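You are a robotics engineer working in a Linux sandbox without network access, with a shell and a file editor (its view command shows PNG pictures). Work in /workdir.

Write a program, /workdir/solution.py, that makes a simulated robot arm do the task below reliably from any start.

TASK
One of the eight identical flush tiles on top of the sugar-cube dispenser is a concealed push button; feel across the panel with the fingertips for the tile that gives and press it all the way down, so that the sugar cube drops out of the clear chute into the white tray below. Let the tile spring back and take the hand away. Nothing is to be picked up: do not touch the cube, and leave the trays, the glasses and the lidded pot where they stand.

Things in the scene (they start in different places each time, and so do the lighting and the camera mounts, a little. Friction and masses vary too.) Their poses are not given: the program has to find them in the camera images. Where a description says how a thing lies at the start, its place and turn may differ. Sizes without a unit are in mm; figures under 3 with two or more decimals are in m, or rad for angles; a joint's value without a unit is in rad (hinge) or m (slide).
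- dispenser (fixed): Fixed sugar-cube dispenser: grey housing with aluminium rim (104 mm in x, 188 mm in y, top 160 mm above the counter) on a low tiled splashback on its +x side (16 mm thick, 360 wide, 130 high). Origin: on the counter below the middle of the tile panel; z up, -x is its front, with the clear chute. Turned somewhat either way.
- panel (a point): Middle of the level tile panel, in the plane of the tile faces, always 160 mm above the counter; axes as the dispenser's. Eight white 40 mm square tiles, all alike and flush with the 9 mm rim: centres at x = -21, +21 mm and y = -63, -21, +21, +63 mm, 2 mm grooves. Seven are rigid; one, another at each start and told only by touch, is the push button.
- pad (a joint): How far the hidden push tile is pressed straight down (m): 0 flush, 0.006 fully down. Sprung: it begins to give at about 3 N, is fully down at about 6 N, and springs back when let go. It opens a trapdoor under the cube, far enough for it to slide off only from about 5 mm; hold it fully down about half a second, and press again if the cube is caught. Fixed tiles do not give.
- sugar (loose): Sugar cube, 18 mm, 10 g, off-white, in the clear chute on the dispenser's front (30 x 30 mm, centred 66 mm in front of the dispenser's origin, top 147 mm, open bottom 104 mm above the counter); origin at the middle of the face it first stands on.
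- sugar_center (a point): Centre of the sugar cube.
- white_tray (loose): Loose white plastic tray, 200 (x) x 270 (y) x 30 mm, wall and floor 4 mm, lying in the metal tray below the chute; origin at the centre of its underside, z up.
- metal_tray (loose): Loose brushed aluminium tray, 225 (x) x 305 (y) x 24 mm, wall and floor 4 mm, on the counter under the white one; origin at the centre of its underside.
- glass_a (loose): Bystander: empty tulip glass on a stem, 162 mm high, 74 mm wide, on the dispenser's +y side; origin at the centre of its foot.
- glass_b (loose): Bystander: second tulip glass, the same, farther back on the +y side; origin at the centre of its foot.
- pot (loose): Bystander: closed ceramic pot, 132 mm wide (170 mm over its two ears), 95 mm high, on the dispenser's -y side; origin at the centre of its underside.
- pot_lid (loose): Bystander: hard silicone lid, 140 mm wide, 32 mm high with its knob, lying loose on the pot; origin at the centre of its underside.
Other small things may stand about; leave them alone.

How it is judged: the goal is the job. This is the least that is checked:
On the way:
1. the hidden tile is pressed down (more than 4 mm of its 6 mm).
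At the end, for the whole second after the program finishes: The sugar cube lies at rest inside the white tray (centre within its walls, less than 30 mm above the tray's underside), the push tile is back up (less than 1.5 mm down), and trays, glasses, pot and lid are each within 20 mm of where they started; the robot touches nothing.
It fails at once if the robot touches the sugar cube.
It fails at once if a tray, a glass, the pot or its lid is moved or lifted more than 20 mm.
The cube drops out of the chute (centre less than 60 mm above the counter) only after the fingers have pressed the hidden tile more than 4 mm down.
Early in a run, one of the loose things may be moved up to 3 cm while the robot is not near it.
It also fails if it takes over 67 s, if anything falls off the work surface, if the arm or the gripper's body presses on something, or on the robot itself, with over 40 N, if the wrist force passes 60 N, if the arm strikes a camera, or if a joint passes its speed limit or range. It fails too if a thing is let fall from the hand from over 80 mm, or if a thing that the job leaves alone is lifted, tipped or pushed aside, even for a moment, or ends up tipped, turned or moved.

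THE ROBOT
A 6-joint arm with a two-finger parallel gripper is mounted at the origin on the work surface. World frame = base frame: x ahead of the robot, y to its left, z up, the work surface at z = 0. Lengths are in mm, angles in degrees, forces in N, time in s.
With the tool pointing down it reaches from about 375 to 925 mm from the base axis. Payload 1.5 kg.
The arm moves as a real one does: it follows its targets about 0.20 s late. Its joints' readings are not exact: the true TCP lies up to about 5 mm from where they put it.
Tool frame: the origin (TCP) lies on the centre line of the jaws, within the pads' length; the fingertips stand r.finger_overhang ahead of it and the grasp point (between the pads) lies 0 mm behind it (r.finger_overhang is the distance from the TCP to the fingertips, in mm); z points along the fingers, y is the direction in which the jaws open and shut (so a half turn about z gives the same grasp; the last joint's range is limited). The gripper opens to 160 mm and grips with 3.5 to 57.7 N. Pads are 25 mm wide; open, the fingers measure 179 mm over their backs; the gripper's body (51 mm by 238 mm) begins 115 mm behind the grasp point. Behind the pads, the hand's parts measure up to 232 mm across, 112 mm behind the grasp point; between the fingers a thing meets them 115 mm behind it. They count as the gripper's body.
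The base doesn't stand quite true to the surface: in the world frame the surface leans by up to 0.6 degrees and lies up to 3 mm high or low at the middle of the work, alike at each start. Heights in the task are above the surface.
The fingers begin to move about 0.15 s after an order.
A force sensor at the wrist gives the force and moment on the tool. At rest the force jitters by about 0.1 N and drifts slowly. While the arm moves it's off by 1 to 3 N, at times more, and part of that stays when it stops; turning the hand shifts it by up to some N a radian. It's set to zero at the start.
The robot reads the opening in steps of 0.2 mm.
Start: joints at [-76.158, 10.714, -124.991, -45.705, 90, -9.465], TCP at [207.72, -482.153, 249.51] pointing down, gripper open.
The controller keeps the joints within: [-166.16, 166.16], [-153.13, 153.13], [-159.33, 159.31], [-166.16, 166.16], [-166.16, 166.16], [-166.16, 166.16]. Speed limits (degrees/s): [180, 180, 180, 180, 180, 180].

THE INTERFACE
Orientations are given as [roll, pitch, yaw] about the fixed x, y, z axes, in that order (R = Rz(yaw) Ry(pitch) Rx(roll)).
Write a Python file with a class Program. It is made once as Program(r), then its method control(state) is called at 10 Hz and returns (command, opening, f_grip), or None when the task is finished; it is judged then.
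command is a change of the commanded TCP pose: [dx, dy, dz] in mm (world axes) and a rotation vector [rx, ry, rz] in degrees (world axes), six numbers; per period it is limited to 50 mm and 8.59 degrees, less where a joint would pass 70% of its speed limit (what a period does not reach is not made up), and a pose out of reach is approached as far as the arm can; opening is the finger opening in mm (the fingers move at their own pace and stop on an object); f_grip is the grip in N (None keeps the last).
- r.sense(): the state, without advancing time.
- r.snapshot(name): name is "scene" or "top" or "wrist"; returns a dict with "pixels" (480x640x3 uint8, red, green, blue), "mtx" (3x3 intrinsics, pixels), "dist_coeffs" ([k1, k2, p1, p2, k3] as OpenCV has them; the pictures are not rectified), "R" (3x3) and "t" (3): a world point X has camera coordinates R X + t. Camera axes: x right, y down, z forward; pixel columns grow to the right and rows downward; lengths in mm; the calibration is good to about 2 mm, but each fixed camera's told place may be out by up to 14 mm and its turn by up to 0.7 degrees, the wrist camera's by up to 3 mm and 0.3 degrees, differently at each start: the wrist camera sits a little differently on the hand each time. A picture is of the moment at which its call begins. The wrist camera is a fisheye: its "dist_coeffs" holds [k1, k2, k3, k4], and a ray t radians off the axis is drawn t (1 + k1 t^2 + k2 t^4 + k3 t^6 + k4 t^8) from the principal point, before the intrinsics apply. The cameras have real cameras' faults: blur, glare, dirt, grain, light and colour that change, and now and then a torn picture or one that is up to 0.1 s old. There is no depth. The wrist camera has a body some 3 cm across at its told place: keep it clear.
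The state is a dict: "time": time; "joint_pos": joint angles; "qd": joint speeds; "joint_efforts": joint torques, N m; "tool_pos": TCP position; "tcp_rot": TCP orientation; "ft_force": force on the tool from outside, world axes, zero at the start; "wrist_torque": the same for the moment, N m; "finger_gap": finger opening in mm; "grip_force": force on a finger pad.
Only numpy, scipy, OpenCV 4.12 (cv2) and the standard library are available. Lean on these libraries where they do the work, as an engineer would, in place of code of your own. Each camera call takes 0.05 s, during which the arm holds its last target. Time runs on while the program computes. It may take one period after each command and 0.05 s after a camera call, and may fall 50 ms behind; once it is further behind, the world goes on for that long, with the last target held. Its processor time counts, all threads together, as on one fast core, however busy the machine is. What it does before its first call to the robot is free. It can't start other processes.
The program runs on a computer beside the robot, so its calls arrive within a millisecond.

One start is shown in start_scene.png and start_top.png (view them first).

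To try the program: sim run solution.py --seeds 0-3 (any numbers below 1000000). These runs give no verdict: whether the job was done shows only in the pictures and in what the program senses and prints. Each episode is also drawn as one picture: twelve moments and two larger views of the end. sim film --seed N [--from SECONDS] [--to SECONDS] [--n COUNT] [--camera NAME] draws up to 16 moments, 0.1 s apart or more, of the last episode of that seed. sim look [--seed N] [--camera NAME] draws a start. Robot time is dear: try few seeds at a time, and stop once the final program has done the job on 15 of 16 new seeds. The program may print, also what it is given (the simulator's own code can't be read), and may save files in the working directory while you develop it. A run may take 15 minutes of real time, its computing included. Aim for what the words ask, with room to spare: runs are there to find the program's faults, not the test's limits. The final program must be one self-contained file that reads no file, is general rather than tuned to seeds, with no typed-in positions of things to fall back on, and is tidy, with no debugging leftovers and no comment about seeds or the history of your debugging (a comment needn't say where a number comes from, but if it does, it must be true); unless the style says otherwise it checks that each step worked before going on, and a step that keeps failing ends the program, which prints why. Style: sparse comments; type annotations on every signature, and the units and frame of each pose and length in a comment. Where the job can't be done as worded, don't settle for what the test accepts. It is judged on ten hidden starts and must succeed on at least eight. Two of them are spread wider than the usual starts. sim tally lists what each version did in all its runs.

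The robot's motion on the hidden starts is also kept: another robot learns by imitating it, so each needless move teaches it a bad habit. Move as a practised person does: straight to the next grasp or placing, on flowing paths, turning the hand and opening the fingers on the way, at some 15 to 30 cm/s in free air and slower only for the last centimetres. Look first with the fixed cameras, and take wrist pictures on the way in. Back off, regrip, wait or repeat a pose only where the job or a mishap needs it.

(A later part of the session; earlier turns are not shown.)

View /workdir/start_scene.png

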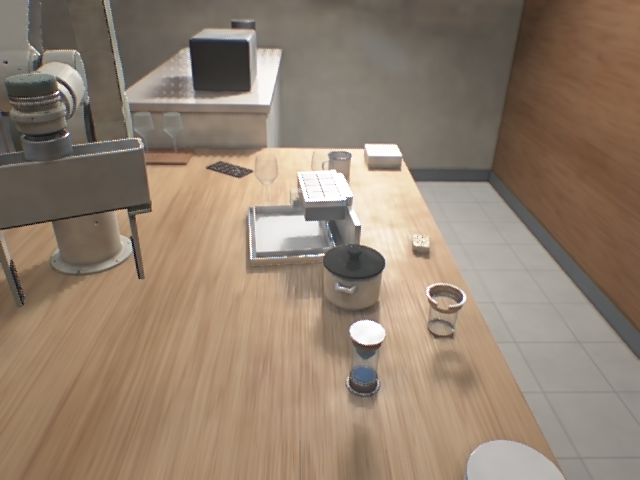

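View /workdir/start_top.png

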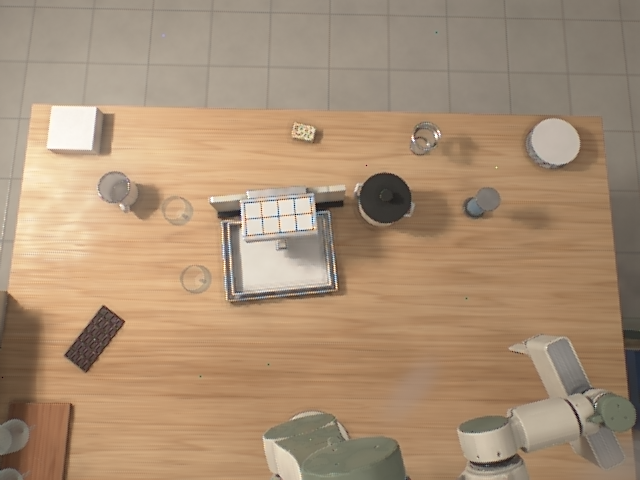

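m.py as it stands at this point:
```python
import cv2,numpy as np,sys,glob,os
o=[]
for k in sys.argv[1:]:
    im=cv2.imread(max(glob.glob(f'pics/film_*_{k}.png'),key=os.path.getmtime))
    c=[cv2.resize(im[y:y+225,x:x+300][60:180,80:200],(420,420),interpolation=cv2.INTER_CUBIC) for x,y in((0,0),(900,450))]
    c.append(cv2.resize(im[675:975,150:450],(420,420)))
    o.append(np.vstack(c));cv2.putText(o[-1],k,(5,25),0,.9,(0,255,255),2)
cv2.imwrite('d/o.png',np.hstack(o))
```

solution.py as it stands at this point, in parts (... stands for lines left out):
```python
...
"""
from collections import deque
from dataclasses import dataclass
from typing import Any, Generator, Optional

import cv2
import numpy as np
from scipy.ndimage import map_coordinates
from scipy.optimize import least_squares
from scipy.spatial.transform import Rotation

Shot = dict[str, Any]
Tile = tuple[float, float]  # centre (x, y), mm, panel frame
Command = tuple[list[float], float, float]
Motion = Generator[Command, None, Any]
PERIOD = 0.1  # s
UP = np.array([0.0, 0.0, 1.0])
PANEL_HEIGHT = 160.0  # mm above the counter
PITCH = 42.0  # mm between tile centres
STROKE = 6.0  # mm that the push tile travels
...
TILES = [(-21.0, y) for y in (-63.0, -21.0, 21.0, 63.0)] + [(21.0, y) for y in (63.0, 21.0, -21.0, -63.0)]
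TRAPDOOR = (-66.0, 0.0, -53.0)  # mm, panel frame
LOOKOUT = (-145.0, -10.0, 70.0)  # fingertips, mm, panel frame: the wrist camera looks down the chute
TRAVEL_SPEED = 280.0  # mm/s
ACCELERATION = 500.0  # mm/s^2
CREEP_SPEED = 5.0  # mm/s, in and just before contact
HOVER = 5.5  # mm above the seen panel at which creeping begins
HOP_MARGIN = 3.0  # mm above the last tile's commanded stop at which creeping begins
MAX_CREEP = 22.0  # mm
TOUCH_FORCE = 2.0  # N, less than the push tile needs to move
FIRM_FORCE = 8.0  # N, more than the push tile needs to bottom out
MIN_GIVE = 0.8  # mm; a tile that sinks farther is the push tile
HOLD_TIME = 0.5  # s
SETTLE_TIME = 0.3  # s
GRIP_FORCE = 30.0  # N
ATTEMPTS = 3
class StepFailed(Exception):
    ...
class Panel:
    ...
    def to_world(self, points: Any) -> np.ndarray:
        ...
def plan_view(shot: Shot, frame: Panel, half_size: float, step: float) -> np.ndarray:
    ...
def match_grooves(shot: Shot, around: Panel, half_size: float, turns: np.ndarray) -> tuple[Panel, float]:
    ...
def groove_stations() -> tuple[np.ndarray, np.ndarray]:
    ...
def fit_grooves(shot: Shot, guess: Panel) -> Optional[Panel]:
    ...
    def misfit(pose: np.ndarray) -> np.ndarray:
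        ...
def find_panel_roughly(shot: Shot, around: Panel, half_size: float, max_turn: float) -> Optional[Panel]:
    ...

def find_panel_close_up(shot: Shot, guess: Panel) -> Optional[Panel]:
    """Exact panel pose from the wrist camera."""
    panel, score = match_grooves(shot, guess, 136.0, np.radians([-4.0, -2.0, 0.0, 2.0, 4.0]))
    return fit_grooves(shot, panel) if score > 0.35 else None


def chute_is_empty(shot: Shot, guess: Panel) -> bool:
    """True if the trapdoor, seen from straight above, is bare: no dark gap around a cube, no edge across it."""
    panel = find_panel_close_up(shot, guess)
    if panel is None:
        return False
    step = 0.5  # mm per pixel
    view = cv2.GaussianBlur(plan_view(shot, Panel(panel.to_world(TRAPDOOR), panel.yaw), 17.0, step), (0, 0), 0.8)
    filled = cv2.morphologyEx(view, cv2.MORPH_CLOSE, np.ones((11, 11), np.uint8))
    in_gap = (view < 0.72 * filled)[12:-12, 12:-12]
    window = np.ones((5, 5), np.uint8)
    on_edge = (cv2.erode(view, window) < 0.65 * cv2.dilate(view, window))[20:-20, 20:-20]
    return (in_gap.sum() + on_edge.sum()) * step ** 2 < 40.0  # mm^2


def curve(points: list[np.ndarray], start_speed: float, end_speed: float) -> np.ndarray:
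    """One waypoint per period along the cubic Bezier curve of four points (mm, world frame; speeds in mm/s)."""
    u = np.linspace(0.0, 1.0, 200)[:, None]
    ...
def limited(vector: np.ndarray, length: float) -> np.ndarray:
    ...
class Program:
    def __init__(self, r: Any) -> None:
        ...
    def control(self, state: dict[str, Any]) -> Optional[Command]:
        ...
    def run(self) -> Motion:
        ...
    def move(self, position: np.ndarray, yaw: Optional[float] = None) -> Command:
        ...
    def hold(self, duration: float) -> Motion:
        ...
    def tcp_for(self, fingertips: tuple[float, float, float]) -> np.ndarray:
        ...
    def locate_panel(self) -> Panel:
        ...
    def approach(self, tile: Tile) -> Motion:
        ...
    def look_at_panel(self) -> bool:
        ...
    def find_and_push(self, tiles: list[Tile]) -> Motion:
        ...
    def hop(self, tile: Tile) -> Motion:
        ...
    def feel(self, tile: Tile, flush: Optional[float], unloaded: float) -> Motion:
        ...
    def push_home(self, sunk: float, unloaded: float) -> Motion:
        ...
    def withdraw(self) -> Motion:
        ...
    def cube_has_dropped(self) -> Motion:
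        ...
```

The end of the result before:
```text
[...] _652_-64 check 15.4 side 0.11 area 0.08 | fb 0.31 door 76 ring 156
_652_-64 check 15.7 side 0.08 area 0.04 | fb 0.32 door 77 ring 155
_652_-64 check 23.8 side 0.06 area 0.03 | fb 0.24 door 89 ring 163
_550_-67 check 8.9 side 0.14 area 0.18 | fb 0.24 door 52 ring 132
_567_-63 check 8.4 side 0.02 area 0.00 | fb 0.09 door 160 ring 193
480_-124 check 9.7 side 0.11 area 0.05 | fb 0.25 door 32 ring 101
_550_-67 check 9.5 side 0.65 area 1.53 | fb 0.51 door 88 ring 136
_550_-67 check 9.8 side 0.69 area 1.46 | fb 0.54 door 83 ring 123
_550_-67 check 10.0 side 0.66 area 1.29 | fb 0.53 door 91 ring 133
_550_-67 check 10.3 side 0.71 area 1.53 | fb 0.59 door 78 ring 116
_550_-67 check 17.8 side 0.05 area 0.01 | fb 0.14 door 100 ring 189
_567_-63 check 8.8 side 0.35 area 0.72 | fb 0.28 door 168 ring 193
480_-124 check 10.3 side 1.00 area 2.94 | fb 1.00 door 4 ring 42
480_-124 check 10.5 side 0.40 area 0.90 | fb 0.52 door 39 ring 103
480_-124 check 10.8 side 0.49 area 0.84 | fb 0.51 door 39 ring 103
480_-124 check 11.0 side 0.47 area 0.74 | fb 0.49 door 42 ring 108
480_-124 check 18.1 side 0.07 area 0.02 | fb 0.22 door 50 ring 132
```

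```bash
cd /workdir; python3 - <<'E'
s=open('solution.py').read()
i=s.index("def chute_is_empty");j=s.index("def curve")
s=s[:i]+'''def chute_is_empty(shot: Shot, guess: Panel) -> bool:
    """True if the trapdoor, seen from straight above, is bare: a cube on it leaves a dark slot at its side."""
    panel = find_panel_close_up(shot, guess)
    if panel is None:
        return False
    view = plan_view(shot, Panel(panel.to_world(TRAPDOOR), panel.yaw), 17.0, 0.5)
    side_to_side = view[20:-20].mean(axis=0) + 1.0
    slot_depth = 1.0 - side_to_side / grey_closing(side_to_side, 11)
    return slot_depth[10:-10].max() < 0.22


'''+s[j:]
s=s.replace("import map_coordinates","import grey_closing, map_coordinates")
open('solution.py','w').write(s)
import pickle,glob,numpy as np,solution as S
np.set_printoptions(precision=1,suppress=True)
for f in sorted(glob.glob('d/a/r_*')):
    log,shots=pickle.load(open(f,'rb'))
    print(f[-12:-4],[int(S.chute_is_empty(x,S.Panel(*p))) for t,n,st,x,p in shots if t in('before','check')],log[-1][1]['joint_pos'],log[-1][1]['tool_pos']-log[-1][2])
E
sed -n '/^class Program/,$p' solution.py; awk 'length>120' solution.py
```

```text
_563_-25 [0, 0, 1] [ -12.1   -0.2 -143.1  -52.9   90.     1.3] [ 0.7 -0.4 -0. ]
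_643_-65 [0, 0, 1] [ -11.9   10.8 -130.5  -51.3   90.    10.5] [0.8 0.2 0.1]
610_-191 [0, 0, 1] [ -30.4    9.  -131.5  -50.6   90.   -18.6] [ 0.7 -0.5  0.1]
0_594_-1 [0, 0, 1] [ -16.8    4.7 -137.5  -52.2   90.   -30.4] [ 0.8 -0.1  0.1]
_563_-25 [0, 0, 0, 0, 1] [ -12.1   -0.2 -143.1  -52.9   90.     1.4] [ 0.4 -0.4  0. ]
_563_-25 [1] [ -12.    -0.4 -143.   -52.6   90.     1.3] [ 0.6 -0.   1.2]
_652_-64 [1, 1, 1, 1, 1] [ -23.1   13.4 -125.4  -48.8   90.   -44. ] [0.4 0.8 0. ]
_550_-67 [1] [ -24.4   -2.4 -141.3  -48.9   90.   -30. ] [0.6 0.9 1.3]
_567_-63 [1] [ -19.1   -1.  -140.2  -49.3   90.   -12.5] [0.7 0.5 1.3]
480_-124 [1] [ -37.   -10.4 -147.7  -47.4   90.   -42.1] [0.6 0.9 1.2]
_550_-67 [0, 0, 0, 0, 1] [ -24.5   -2.2 -141.5  -49.3   90.   -30. ] [0.5 0.6 0. ]
_567_-63 [0] [ -19.1   -0.9 -140.2  -49.3   90.   -12.5] [0.7 0.5 1.3]
480_-124 [0, 0, 0, 0, 1] [ -37.   -10.2 -147.8  -47.6   90.   -42.2] [ 0.2  0.6 -0. ]
class Program:
    def __init__(self, r: Any) -> None:
        self.robot = r
        self.state: dict[str, Any] = {}
        self.recent_forces: deque[float] = deque(maxlen=3)  # upward, on the tool
        self.target = np.zeros(3)  # commanded TCP, mm, world frame
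        self.target_yaw = 0.0  # commanded turn of the downward hand, rad about world z
        self.panel: Optional[Panel] = None
        self.steps = self.run()

    def control(self, state: dict[str, Any]) -> Optional[Command]:
        self.state = state
        self.recent_forces.append(state["ft_force"][2])
        try:
            return next(self.steps, None)
        except StepFailed as reason:
            print(f"Stopped: {reason}")
            return None

    def run(self) -> Motion:
        self.panel = self.locate_panel()
        tiles = TILES
        for attempt in range(1, ATTEMPTS + 1):
            yield from self.approach(tiles[0])
            button = yield from self.find_and_push(tiles)
            yield from self.withdraw()
            yield from self.hold(SETTLE_TIME)
            if button is None:
                trouble = "no tile gave way"
            elif (yield from self.cube_has_dropped()):
                print("Done: the cube has left the chute.")
                return
            else:
                trouble = "the chute was not seen empty"
                tiles = [button]
            print(f"Attempt {attempt}: {trouble}.")
        raise StepFailed(f"{trouble} after {ATTEMPTS} attempts.")

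    def move(self, position: np.ndarray, yaw: Optional[float] = None) -> Command:
        """Command towards a TCP position (mm) and yaw (rad), world frame, with the fingers shut."""
        shift = limited(position - self.target, 45.0)
        turn = 0.0 if yaw is None else float(np.clip(yaw - self.target_yaw, -0.12, 0.12))
        self.target = self.target + shift
        self.target_yaw += turn
        return [*shift, 0.0, 0.0, np.degrees(turn)], 0.0, GRIP_FORCE

    def hold(self, duration: float) -> Motion:
        for _ in range(round(duration / PERIOD)):
            yield self.move(self.target)

    def tcp_for(self, fingertips: tuple[float, float, float]) -> np.ndarray:
        """TCP (mm, world frame) that puts the fingertips at a point (mm, panel frame)."""
        return self.panel.to_world(fingertips) + self.robot.finger_overhang * UP

    def locate_panel(self) -> Panel:
        """Rough panel pose on which two pictures of the top camera agree."""
        ahead = Panel(np.array([650.0, 0.0, PANEL_HEIGHT]), 0.0)  # middle of the arm's reach, mm, world frame
        for _ in range(5):
            first = find_panel_roughly(self.robot.snapshot("top"), ahead, 490.0, np.radians(56.0))
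            second = first and find_panel_roughly(self.robot.snapshot("top"), first, 136.0, np.radians(2.0))
            if second and np.linalg.norm(second.centre - first.centre) < 6.0:
                return second
        raise StepFailed("the top camera does not show the tile panel.")

    def approach(self, tile: Tile) -> Motion:
        """Swing in and down to just above a tile (mm, panel frame), steering by the wrist camera."""
        self.target = np.array(self.state["tool_pos"])
        self.target_yaw = start_yaw = np.radians(self.state["tcp_rot"][2])
        start, goal = self.target, self.tcp_for((*tile, HOVER + 6.0))
        over = np.array([*goal[:2], max(goal[2] + 80.0, start[2])])
        path = curve([start, start + (over - start) / 3, over, goal], 0.0, 20.0)

        correction = np.zeros(3)
        for index, waypoint in enumerate(path):
            if len(path) - index in (7, 4):
                self.look_at_panel()
            correction += limited(self.tcp_for((*tile, HOVER + 6.0)) - goal - correction, 5.0)
            turned = np.sin(np.pi / 2 * min(1.0, (index + 1) / (0.75 * len(path)))) ** 2
            yield self.move(waypoint + correction, start_yaw + (self.panel.yaw - start_yaw) * turned)
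        for height in (HOVER + 4.0, HOVER + 2.0, HOVER + 1.0):
            yield self.move(self.tcp_for((*tile, height)), self.panel.yaw)

        for _ in range(12):
            confirmed = self.look_at_panel()
            above_tile = self.tcp_for((*tile, HOVER + 1.0))
            if confirmed and np.linalg.norm((self.state["tool_pos"] - above_tile)[:2]) < 3.5:
                break
            yield self.move(above_tile, self.panel.yaw)
        else:
            raise StepFailed("the wrist camera did not confirm that the fingertips are over the tile.")
        if self.state["finger_gap"] > 3.0:
            raise StepFailed("the fingers did not shut.")
        # The hand has stopped sideways: take out the offset between the commanded and the read position.
        self.target = np.array([*self.state["tool_pos"][:2], self.target[2]])

    def look_at_panel(self) -> bool:
        """Update the panel pose from the wrist camera; True if the picture confirms the pose before."""
        panel = find_panel_close_up(self.robot.snapshot("wrist"), self.panel)
        if panel is None:
            return False
        previous, self.panel = self.panel, panel
        return np.linalg.norm(panel.centre - previous.centre) < 3.0

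    def find_and_push(self, tiles: list[Tile]) -> Motion:
        """Feel the tiles in turn and push home the one that gives; return it, or None."""
        flush = None  # TCP on the last rigid tile, mm, world z
        for tile in tiles:
            if flush is not None:
                yield from self.hop(tile)
            unloaded = np.median(self.recent_forces)
            sunk = yield from self.feel(tile, flush, unloaded)
            if sunk is not None:
                print(f"The tile at {tile} gives.")
                yield from self.push_home(sunk, unloaded)
                return tile
            flush = self.state["tool_pos"][2]
        return None

    def hop(self, tile: Tile) -> Motion:
        """Low arc from the tile just pressed to just above another (mm, panel frame)."""
        start = self.target
        goal = np.array([*self.tcp_for((*tile, 0.0))[:2], start[2] + HOP_MARGIN])
        for waypoint in curve([start, start + 18.0 * UP, goal + 5.0 * UP, goal], 10.0, 10.0):
            yield self.move(waypoint)

    def feel(self, tile: Tile, flush: Optional[float], unloaded: float) -> Motion:
        """Creep down on a tile; return how far (mm) it has sunk once it gives, or None if it is rigid.

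        `flush` is the TCP's world z (mm) on a neighbouring tile, if known; `unloaded` the upward force in the air.
        """
        centre = self.tcp_for((*tile, 0.0))
        touched_at = None  # TCP, mm, world z
        for _ in range(round(MAX_CREEP / CREEP_SPEED / PERIOD)):
            force, height = self.state["ft_force"][2] - unloaded, self.state["tool_pos"][2]
            if force > FIRM_FORCE:
                return None
            if force < TOUCH_FORCE:
                touched_at = None
            else:
                touched_at = touched_at or height
                sunk = (flush or touched_at) - height
                if sunk > MIN_GIVE and touched_at - height > MIN_GIVE / 3:
                    return sunk
            sideways = limited(centre[:2] - self.target[:2], 0.0 if touched_at else 2.0)
            yield self.move(self.target + [*sideways, -CREEP_SPEED * PERIOD])
        yield from self.withdraw()
        raise StepFailed("the fingertips touched nothing where the panel was seen.")

    def push_home(self, sunk: float, unloaded: float) -> Motion:
        """Push a tile that has sunk by `sunk` mm to its stop and hold it there.

        It takes one brisk stroke: a trapdoor that opens slowly tips the cube until it wedges in the chute.
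        """
        yield self.move(self.target - (STROKE - sunk) * UP)
        yield from self.hold(0.4)
        for _ in range(12):
            if self.state["ft_force"][2] - unloaded > FIRM_FORCE:
                yield from self.hold(HOLD_TIME)
                return
            yield self.move(self.target - 0.5 * CREEP_SPEED * PERIOD * UP)
        yield from self.withdraw()
        raise StepFailed("the push tile did not come to a stop.")

    def withdraw(self) -> Motion:
        """Lift off and draw back to where the wrist camera looks down the chute."""
        start, goal = self.target, self.tcp_for(LOOKOUT)
        over = np.array([*start[:2], goal[2]])
        for waypoint in curve([start, over, (over + goal) / 2, goal], 10.0, 0.0):
            yield self.move(waypoint)

    def cube_has_dropped(self) -> Motion:
        """Look down the chute, a few times if need be, as the camera's exposure takes a while to settle."""
        for _ in range(4):
            if chute_is_empty(self.robot.snapshot("wrist"), self.panel):
                return True
            yield from self.hold(0.2)
        return False
```

```bash
cd /workdir; python3 - <<'E'
s=open('solution.py').read()
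def rep(a,b):
    global s
    assert s.count(a)==1,a
    s=s.replace(a,b)
rep("        self.steps = self.run()","        self.flush: Optional[float] = None  # TCP on the last tile felt, when that is up, mm, world z\n        self.steps = self.run()")
rep('''        flush = None  # TCP on the last rigid tile, mm, world z
        for tile in tiles:
            if flush is not None:
''','''        for tile in tiles:
            if tile != tiles[0]:
''')
rep("self.feel(tile, flush, unloaded)","self.feel(tile, unloaded)")
rep("                return tile\n            flush = ","                self.flush = self.state[\"tool_pos\"][2] + STROKE\n                return tile\n            self.flush = ")
rep("tile: Tile, flush: Optional[float], unloaded","tile: Tile, unloaded")
rep("`flush` is the TCP's world z (mm) on a neighbouring tile, if known; `unloaded` the upward force in the air.","`unloaded` is the upward force (N) read in free air.")
rep("(flush or touched_at)","(self.flush or touched_at)")
rep("Creep down on a tile; return","Creep down on a tile (mm, panel frame); return")
rep("Feel the tiles in turn","Feel the tiles (mm, panel frame) in turn")
rep("it has sunk once it gives, or None if it is rigid.","it has sunk once it gives, or None if rigid.")
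open('solution.py','w').write(s)
E
awk 'length>120' solution.py; sim run solution.py --seeds 300-303 | grep -v drawn; python3 m.py 300 301 302 303; cp d/o.png d/p.png; sim run solution.py --seeds 304-307 | grep -v drawn; python3 m.py 304 305 306 307
```

View /workdir/d/p.png

View /workdir/d/o.png

```text
seed 300: ran (12.13 s, 0.13 s of it while the program computed)
  peaks (forces smoothed over 0.04 s; joint_speed as a share of its limit): {'wrist_N': 18.67, 'joint_speed': 0.18}
  printed:
    The tile at (-21.0, 21.0) gives.
    Done: the cube has left the chute.
seed 301: ran (12.04 s, 0.14 s of it while the program computed)
  peaks (forces smoothed over 0.04 s; joint_speed as a share of its limit): {'wrist_N': 23.32, 'joint_speed': 0.22}
  printed:
    The tile at (-21.0, 21.0) gives.
    Done: the cube has left the chute.
seed 302: ran (16.18 s, 0.18 s of it while the program computed)
  peaks (forces smoothed over 0.04 s; joint_speed as a share of its limit): {'wrist_N': 20.67, 'joint_speed': 0.19}
  printed:
    The tile at (21.0, 63.0) gives.
    Done: the cube has left the chute.
seed 303: ran (16.22 s, 0.12 s of it while the program computed)
  peaks (forces smoothed over 0.04 s; joint_speed as a share of its limit): {'wrist_N': 23.69, 'joint_speed': 0.19}
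  printed:
    The tile at (21.0, 21.0) gives.
    Done: the cube has left the chute.
4 run
seed 304: ran (18.12 s, 0.32 s of it while the program computed)
  peaks (forces smoothed over 0.04 s; joint_speed as a share of its limit): {'wrist_N': 29.23, 'joint_speed': 0.22}
  printed:
    The tile at (21.0, -21.0) gives.
    Done: the cube has left the chute.
seed 305: ran (16.57 s, 0.17 s of it while the program computed)
  peaks (forces smoothed over 0.04 s; joint_speed as a share of its limit): {'wrist_N': 23.67, 'joint_speed': 0.2}
  printed:
    The tile at (21.0, 21.0) gives.
    Done: the cube has left the chute.
seed 306: ran (17.56 s, 0.36 s of it while the program computed)
  peaks (forces smoothed over 0.04 s; joint_speed as a share of its limit): {'wrist_N': 23.42, 'joint_speed': 0.18}
  printed:
    The tile at (21.0, -21.0) gives.
    Done: the cube has left the chute.
seed 307: ran (18.29 s, 0.29 s of it while the program computed)
  peaks (forces smoothed over 0.04 s; joint_speed as a share of its limit): {'wrist_N': 23.5, 'joint_speed': 0.21}
  printed:
    The tile at (21.0, -21.0) gives.
    Done: the cube has left the chute.
4 run
```

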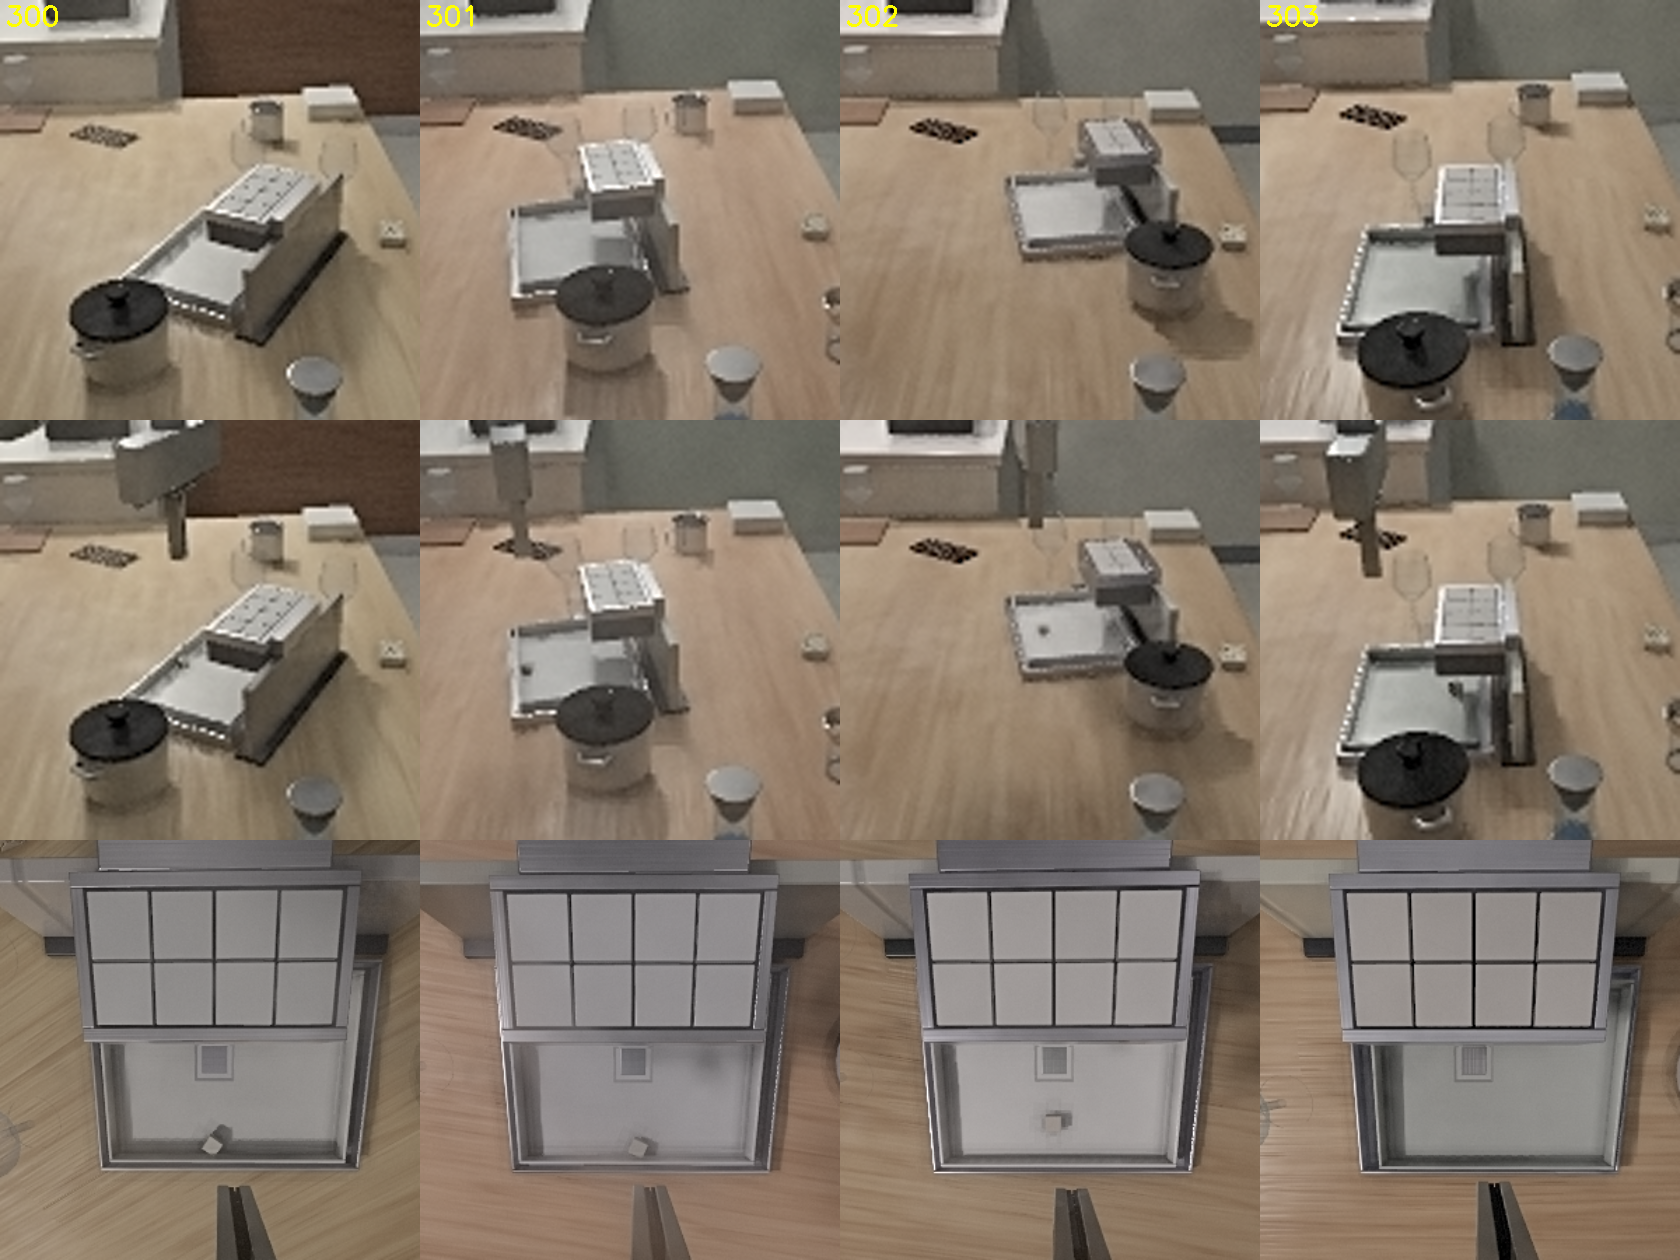

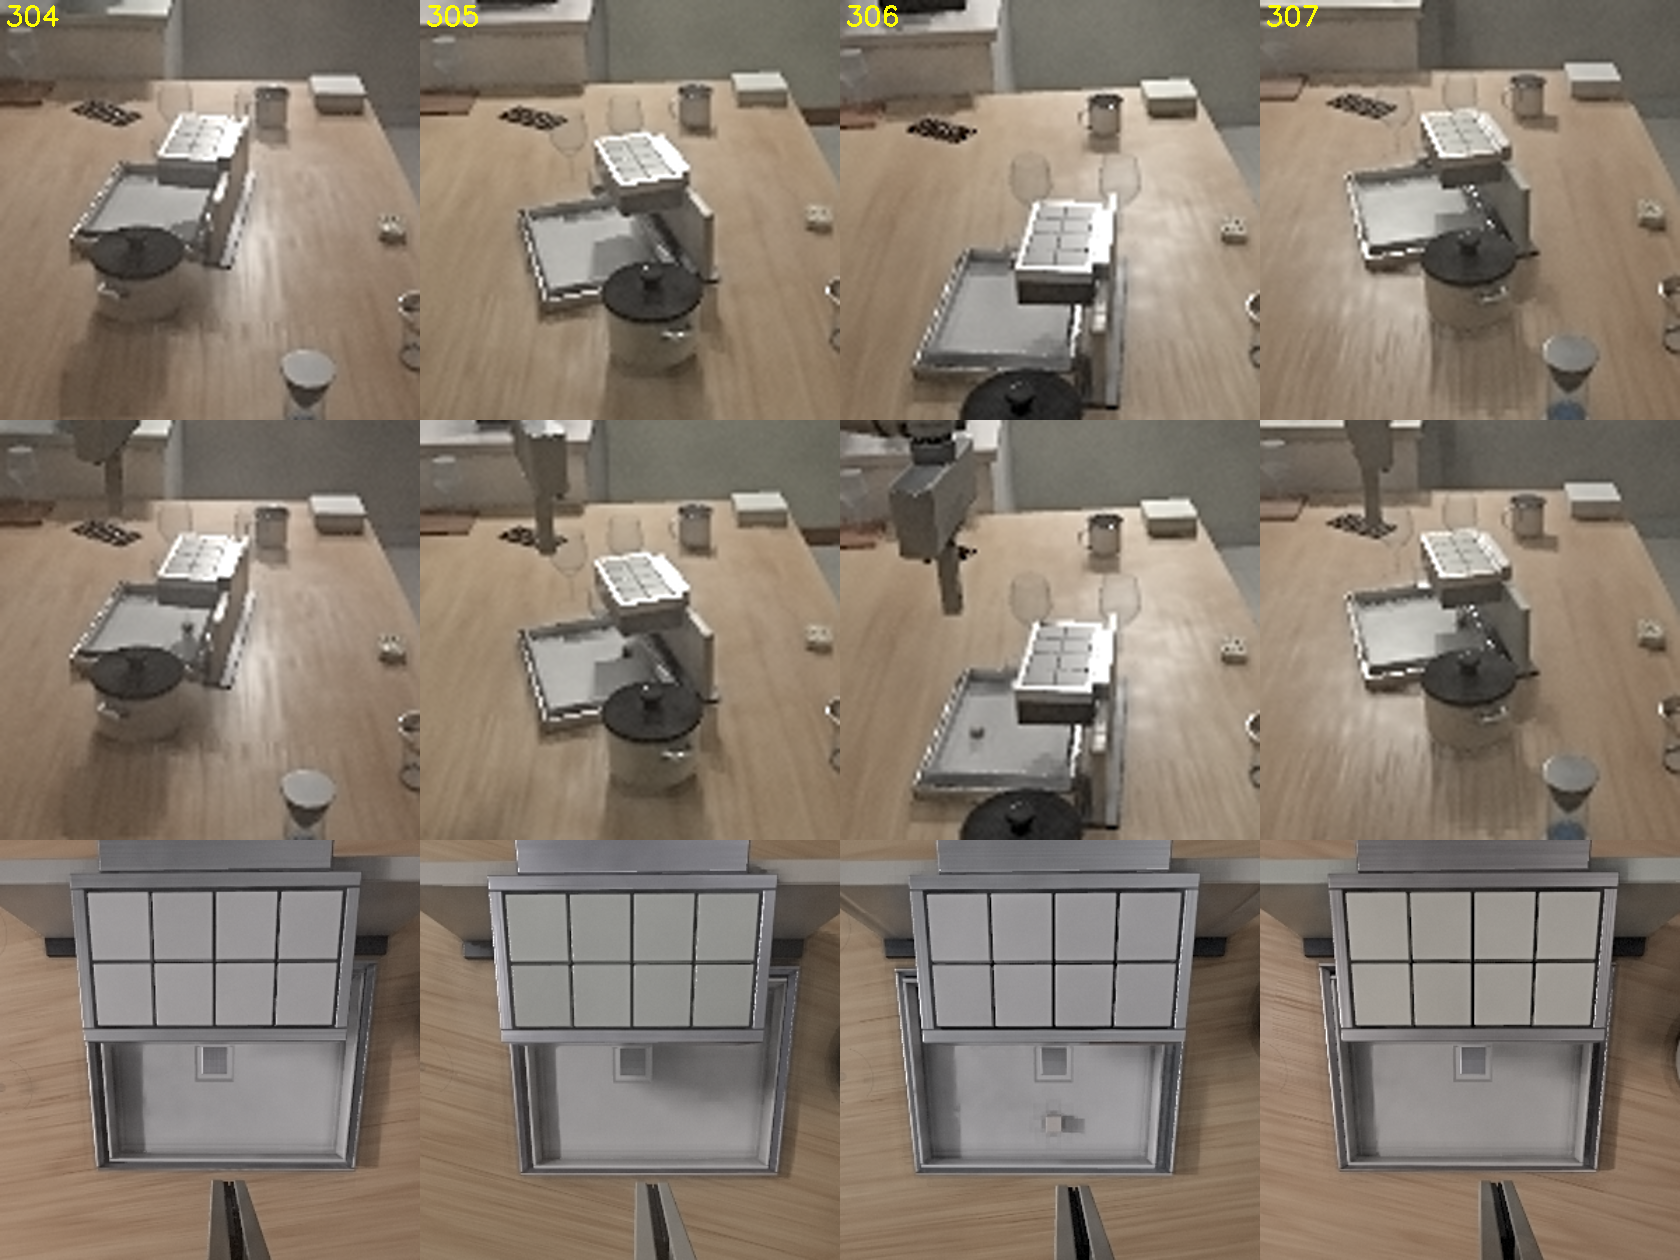

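```bash
cd /workdir; sim run solution.py --seeds 308-311 | grep -v drawn; python3 m.py 308 309 310 311; cp d/o.png d/p.png; sim run solution.py --seeds 312-315 | grep -v drawn; python3 m.py 312 313 314 315
```

View /workdir/d/p.png

View /workdir/d/o.png

```text
seed 308: ran (16.05 s, 0.15 s of it while the program computed)
  peaks (forces smoothed over 0.04 s; joint_speed as a share of its limit): {'wrist_N': 20.84, 'joint_speed': 0.2}
  printed:
    The tile at (21.0, 63.0) gives.
    Done: the cube has left the chute.
seed 309: ran (16.66 s, 0.16 s of it while the program computed)
  peaks (forces smoothed over 0.04 s; joint_speed as a share of its limit): {'wrist_N': 19.72, 'joint_speed': 0.21}
  printed:
    The tile at (21.0, 21.0) gives.
    Done: the cube has left the chute.
seed 310: ran (18.45 s, 0.15 s of it while the program computed)
  peaks (forces smoothed over 0.04 s; joint_speed as a share of its limit): {'wrist_N': 22.54, 'joint_speed': 0.2}
  printed:
    The tile at (21.0, -21.0) gives.
    Done: the cube has left the chute.
seed 311: ran (19.78 s, 0.18 s of it while the program computed)
  peaks (forces smoothed over 0.04 s; joint_speed as a share of its limit): {'wrist_N': 19.65, 'joint_speed': 0.19}
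  printed:
    The tile at (21.0, -63.0) gives.
    Done: the cube has left the chute.
4 run
seed 312: ran (19.09 s, 0.19 s of it while the program computed)
  peaks (forces smoothed over 0.04 s; joint_speed as a share of its limit): {'wrist_N': 21.09, 'joint_speed': 0.18}
  printed:
    The tile at (21.0, -63.0) gives.
    Done: the cube has left the chute.
seed 313: ran (11.12 s, 0.12 s of it while the program computed)
  peaks (forces smoothed over 0.04 s; joint_speed as a share of its limit): {'wrist_N': 21.81, 'joint_speed': 0.2}
  printed:
    The tile at (-21.0, -21.0) gives.
    Done: the cube has left the chute.
seed 314: ran (19.82 s, 0.12 s of it while the program computed)
  peaks (forces smoothed over 0.04 s; joint_speed as a share of its limit): {'wrist_N': 33.0, 'joint_speed': 0.18}
  printed:
    The tile at (21.0, -63.0) gives.
    Done: the cube has left the chute.
seed 315: ran (11.33 s, 0.13 s of it while the program computed)
  peaks (forces smoothed over 0.04 s; joint_speed as a share of its limit): {'wrist_N': 18.65, 'joint_speed': 0.19}
  printed:
    The tile at (-21.0, -21.0) gives.
    Done: the cube has left the chute.
4 run
```

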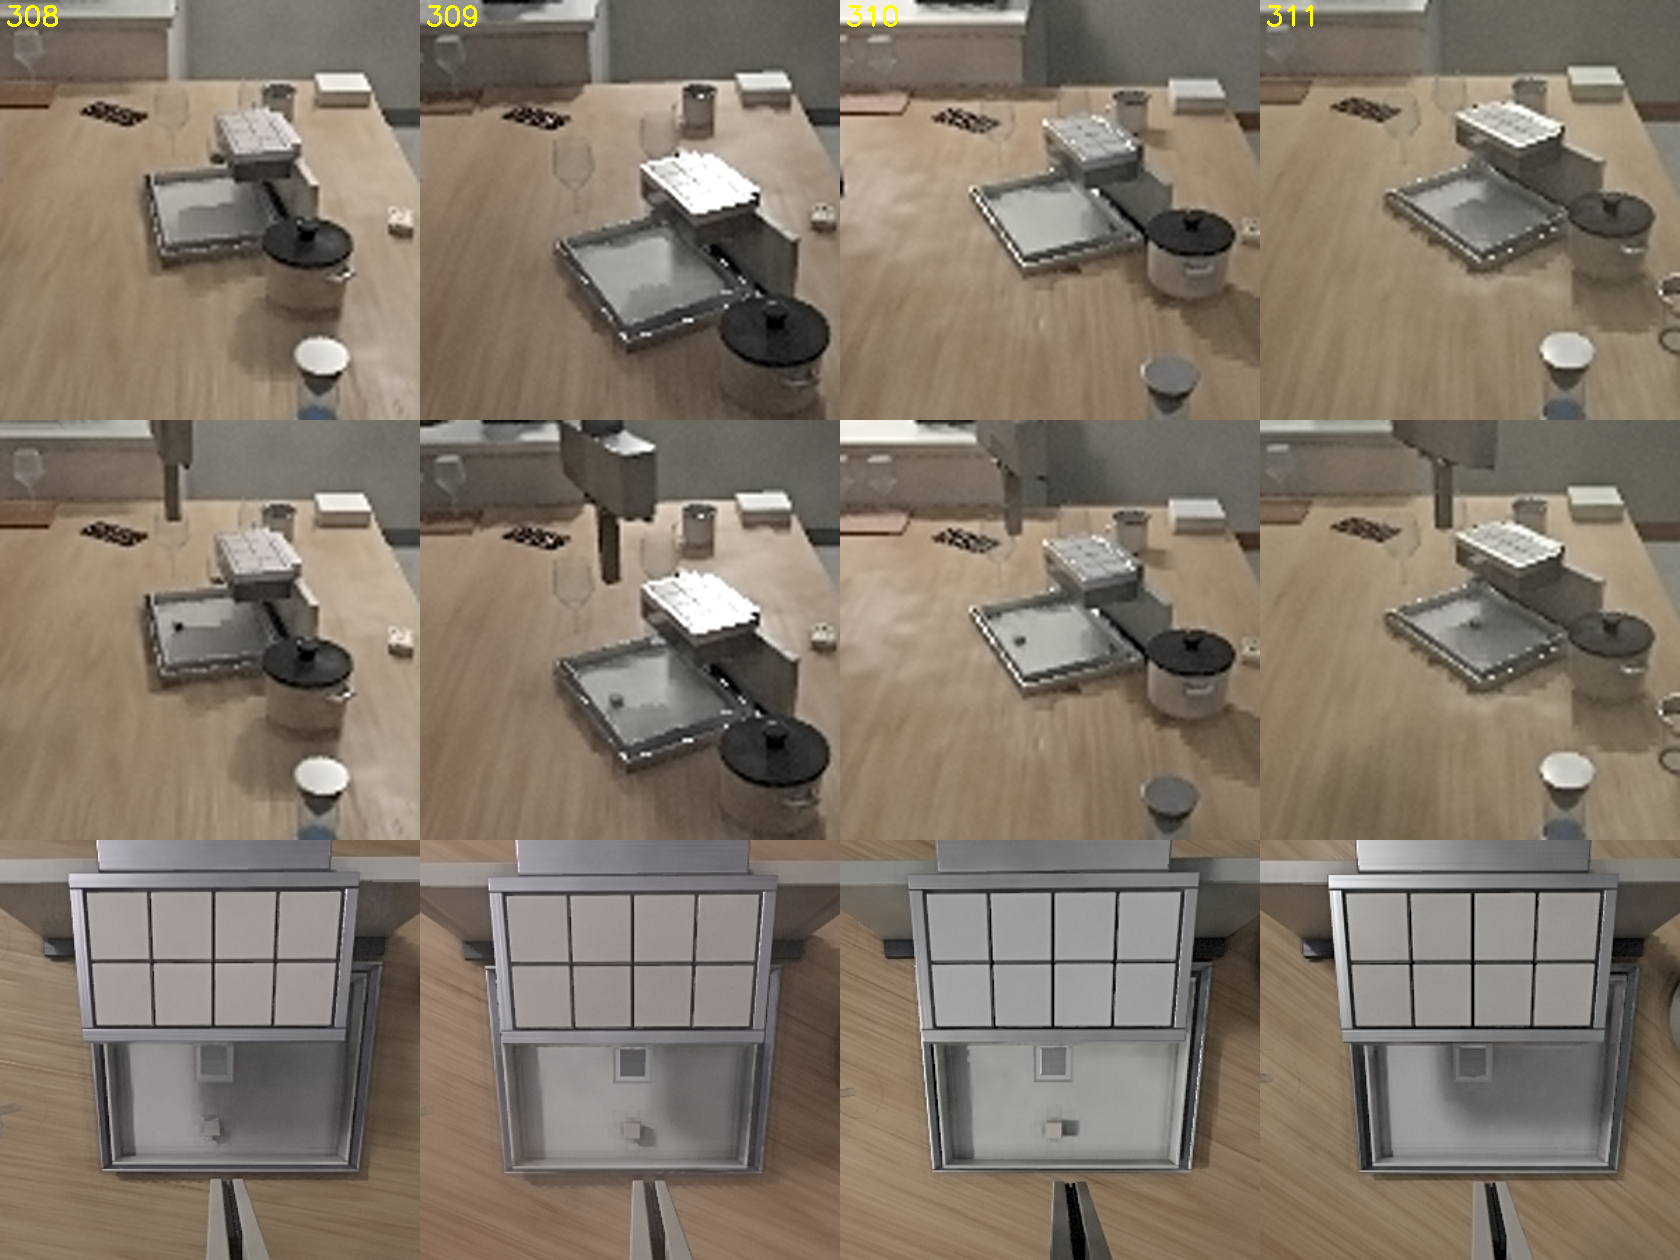

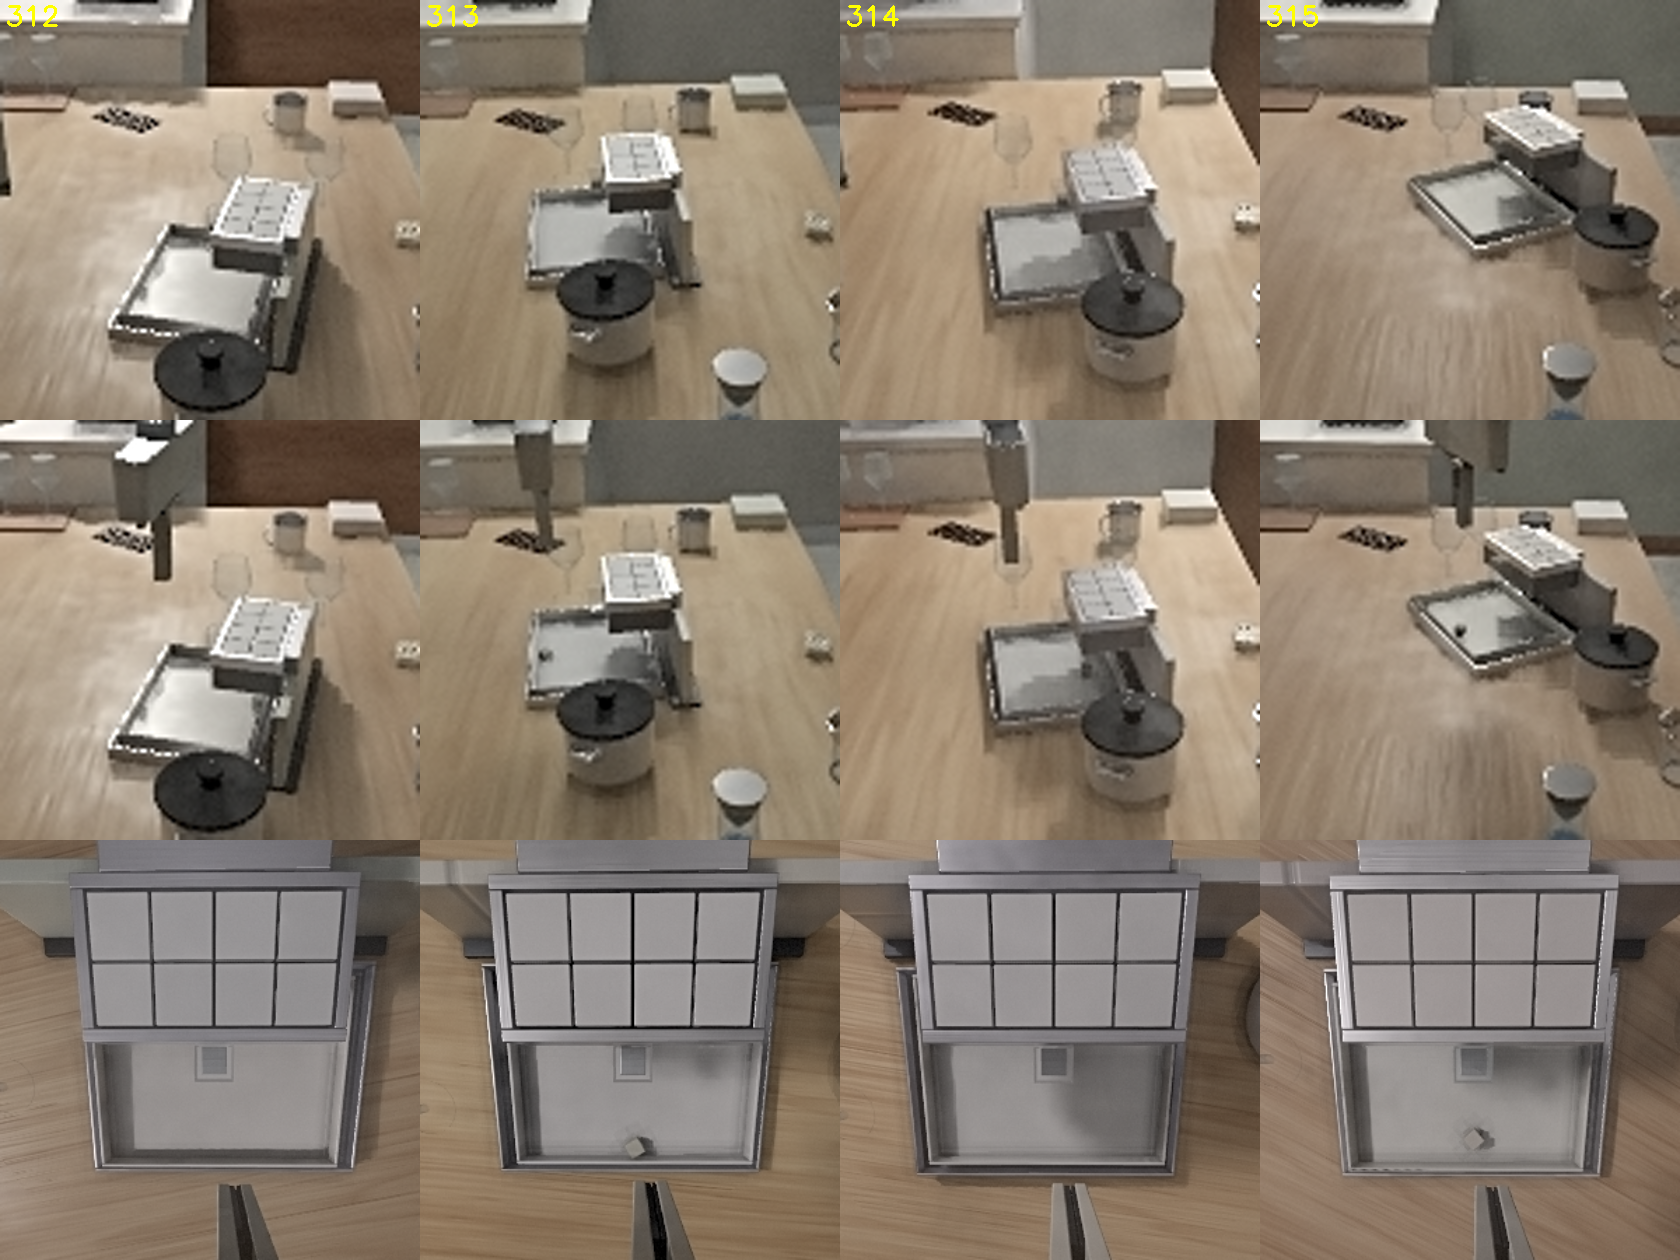

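```bash
cd /workdir; sim film --seed 312 --from 14.5 --to 16 --n 16 --camera scene; python3 - <<'E'
import cv2,glob,os,numpy as np
im=cv2.imread(max(glob.glob('pics/part_*_312.png'),key=os.path.getmtime))
t=[cv2.resize(im[y:y+225,x:x+300][110:165,110:175],None,fx=6,fy=6,interpolation=cv2.INTER_CUBIC) for y in(0,225,450,675) for x in(0,300,600,900)]
cv2.imwrite('d/p.png',np.vstack([np.hstack(t[i:i+4]) for i in(0,4,8,12)]))
E
sim tally | tail -25; sed -n 1,50p solution.py
```

View /workdir/d/p.png

```text
picture: /workdir/pics/part_5_312.png
versions 1-3: 10 runs
version 4, dbg.py: 4 runs, on seeds 1-4; peak wrist force 24 N, highest fall 60 mm, largest shift of a thing to be left alone 0 mm
version 5, dbg.py: 1 runs, on seeds 2; peak wrist force 24 N, highest fall 57 mm, largest shift of a thing to be left alone 0 mm
version 6, dbg.py: 1 runs, on seeds 2; peak wrist force 6 N, highest fall 63 mm, largest shift of a thing to be left alone 0 mm
version 7, solution.py: 4 runs, on seeds 100-103; peak wrist force 29 N, highest fall 61 mm, largest shift of a thing to be left alone 0 mm
version 8, dbg.py: 1 runs, on seeds 101; peak wrist force 20 N, highest fall 47 mm, largest shift of a thing to be left alone 0 mm
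version 9, solution.py: 16 runs, on seeds 200-215; peak wrist force 30 N, highest fall 60 mm, largest shift of a thing to be left alone 0 mm
version 10, exp.py: 1 runs, on seeds 212; peak wrist force 26 N, highest fall 65 mm, largest shift of a thing to be left alone 0 mm
version 11, dbg.py: 1 runs, on seeds 211; peak wrist force 19 N, highest fall 44 mm, largest shift of a thing to be left alone 0 mm
version 12, dbg.py: 2 runs, on seeds 212-213; peak wrist force 21 N, highest fall 55 mm, largest shift of a thing to be left alone 0 mm
version 13, dbg.py: 1 runs, on seeds 211; peak wrist force 27 N, highest fall 45 mm, largest shift of a thing to be left alone 0 mm
version 14, dbg.py: 2 runs, on seeds 212-213; peak wrist force 32 N, highest fall 49 mm, largest shift of a thing to be left alone 0 mm
version 15, solution.py as it stands: 16 runs, on seeds 300-315; peak wrist force 33 N, highest fall 71 mm, largest shift of a thing to be left alone 0 mm
"""Feel for the hidden push tile of the sugar dispenser and press it so that the cube drops.

Lengths are in mm, angles in rad, forces in N and times in s unless stated otherwise.
World frame: the robot's base. Panel frame: middle of the tile faces, z up, -x towards the chute.
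"""
from collections import deque
from dataclasses import dataclass
from typing import Any, Generator, Optional

import cv2
import numpy as np
from scipy.ndimage import grey_closing, map_coordinates
from scipy.optimize import least_squares
from scipy.spatial.transform import Rotation

Shot = dict[str, Any]
Tile = tuple[float, float]  # centre (x, y), mm, panel frame
Command = tuple[list[float], float, float]
Motion = Generator[Command, None, Any]

PERIOD = 0.1  # s
UP = np.array([0.0, 0.0, 1.0])

PANEL_HEIGHT = 160.0  # mm above the counter
PITCH = 42.0  # mm between tile centres
STROKE = 6.0  # mm that the push tile travels
# Tile centres (x, y), mm, panel frame, in the order felt: along the front row, back along the rear.
TILES = [(-21.0, y) for y in (-63.0, -21.0, 21.0, 63.0)] + [(21.0, y) for y in (63.0, 21.0, -21.0, -63.0)]
TRAPDOOR = (-66.0, 0.0, -53.0)  # mm, panel frame
LOOKOUT = (-145.0, -10.0, 70.0)  # fingertips, mm, panel frame: the wrist camera looks down the chute

TRAVEL_SPEED = 280.0  # mm/s
ACCELERATION = 500.0  # mm/s^2
CREEP_SPEED = 5.0  # mm/s, in and just before contact
HOVER = 5.5  # mm above the seen panel at which creeping begins
HOP_MARGIN = 3.0  # mm above the last tile's commanded stop at which creeping begins
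MAX_CREEP = 22.0  # mm
TOUCH_FORCE = 2.0  # N, less than the push tile needs to move
FIRM_FORCE = 8.0  # N, more than the push tile needs to bottom out
MIN_GIVE = 0.8  # mm; a tile that sinks farther is the push tile
HOLD_TIME = 0.5  # s
SETTLE_TIME = 0.3  # s
GRIP_FORCE = 30.0  # N
ATTEMPTS = 3


class StepFailed(Exception):
    """A step failed in a way that trying again will not mend."""
```

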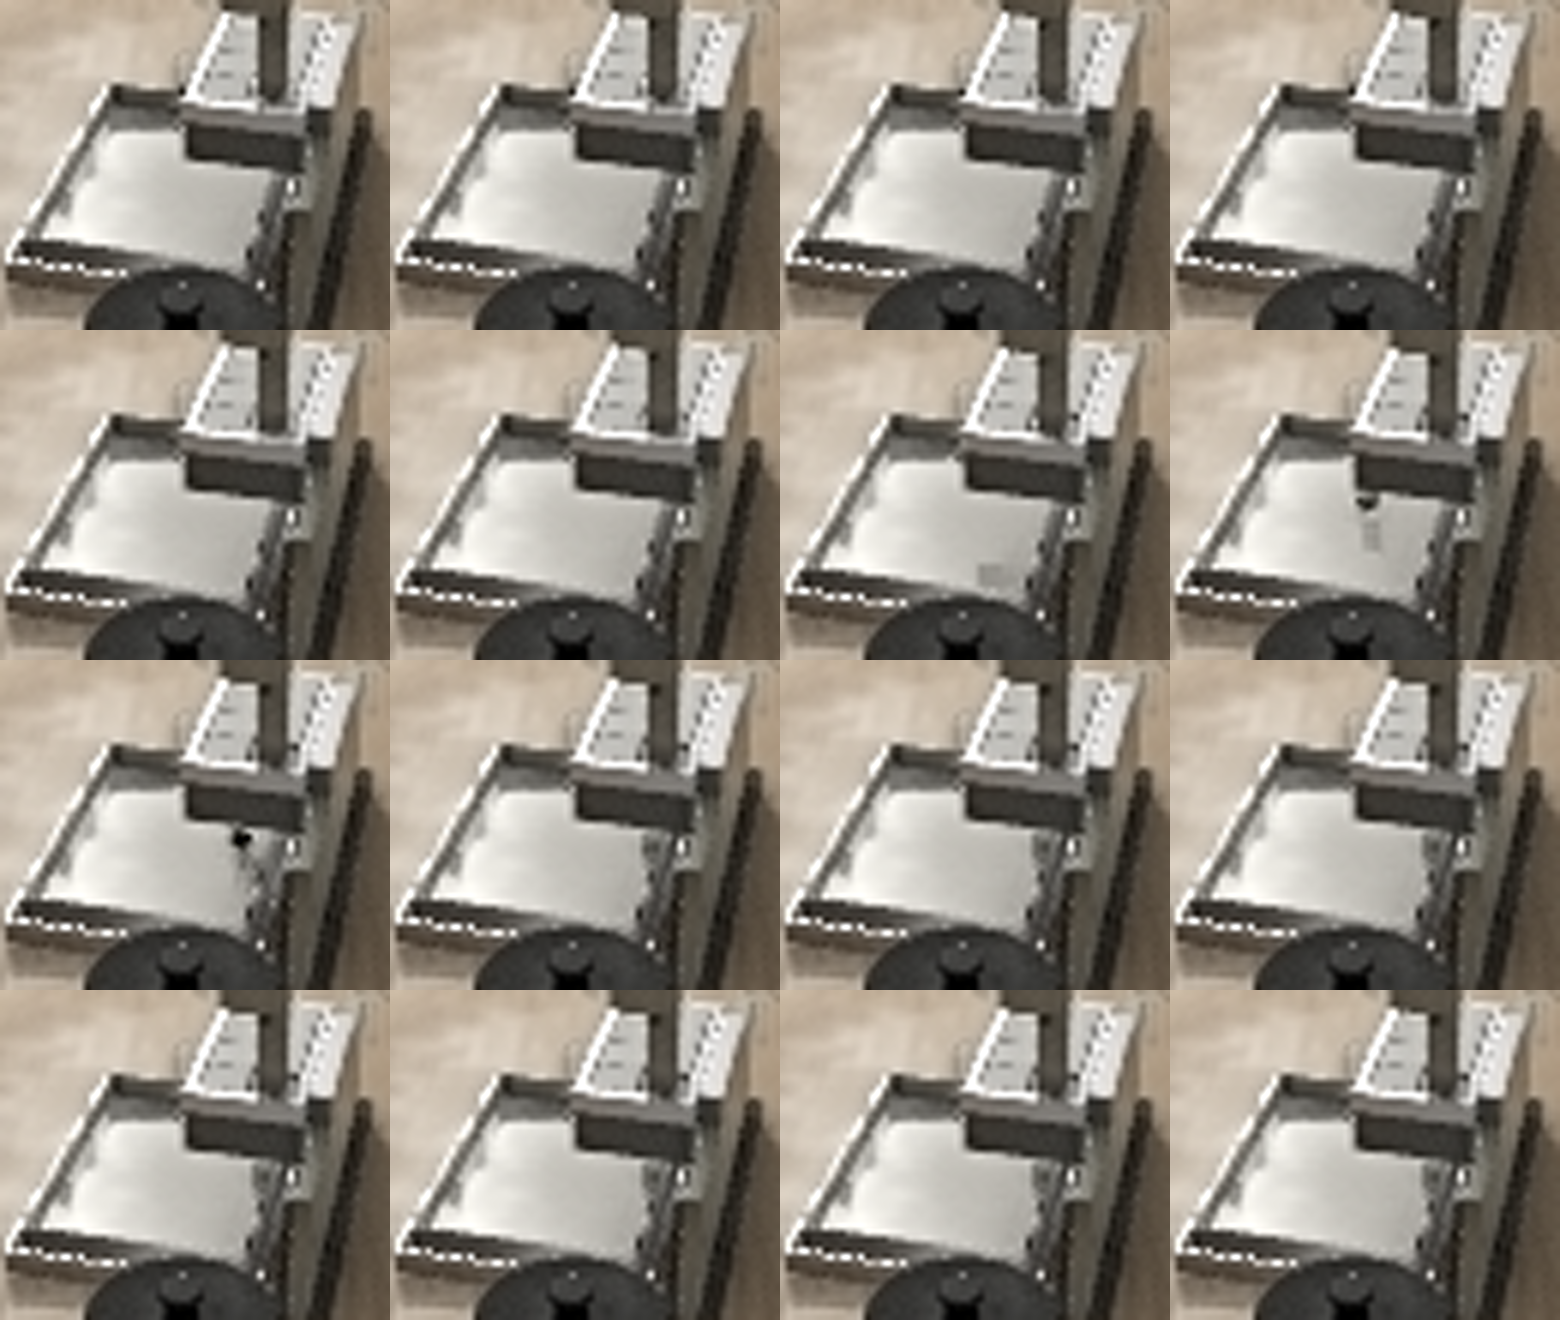

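```bash
cd /workdir; rm -rf d __pycache__ dbg.py exp.py ex1.py grab.py m.py mk.py mk2.py t1.py t2.py v.py v[0-9]*.py vis.py; ls; sim tally | tail -1
```

```text
pics
solution.py
start_scene.png
start_top.png
version 15, solution.py as it stands: 16 runs, on seeds 300-315; peak wrist force 33 N, highest fall 71 mm, largest shift of a thing to be left alone 0 mm
```

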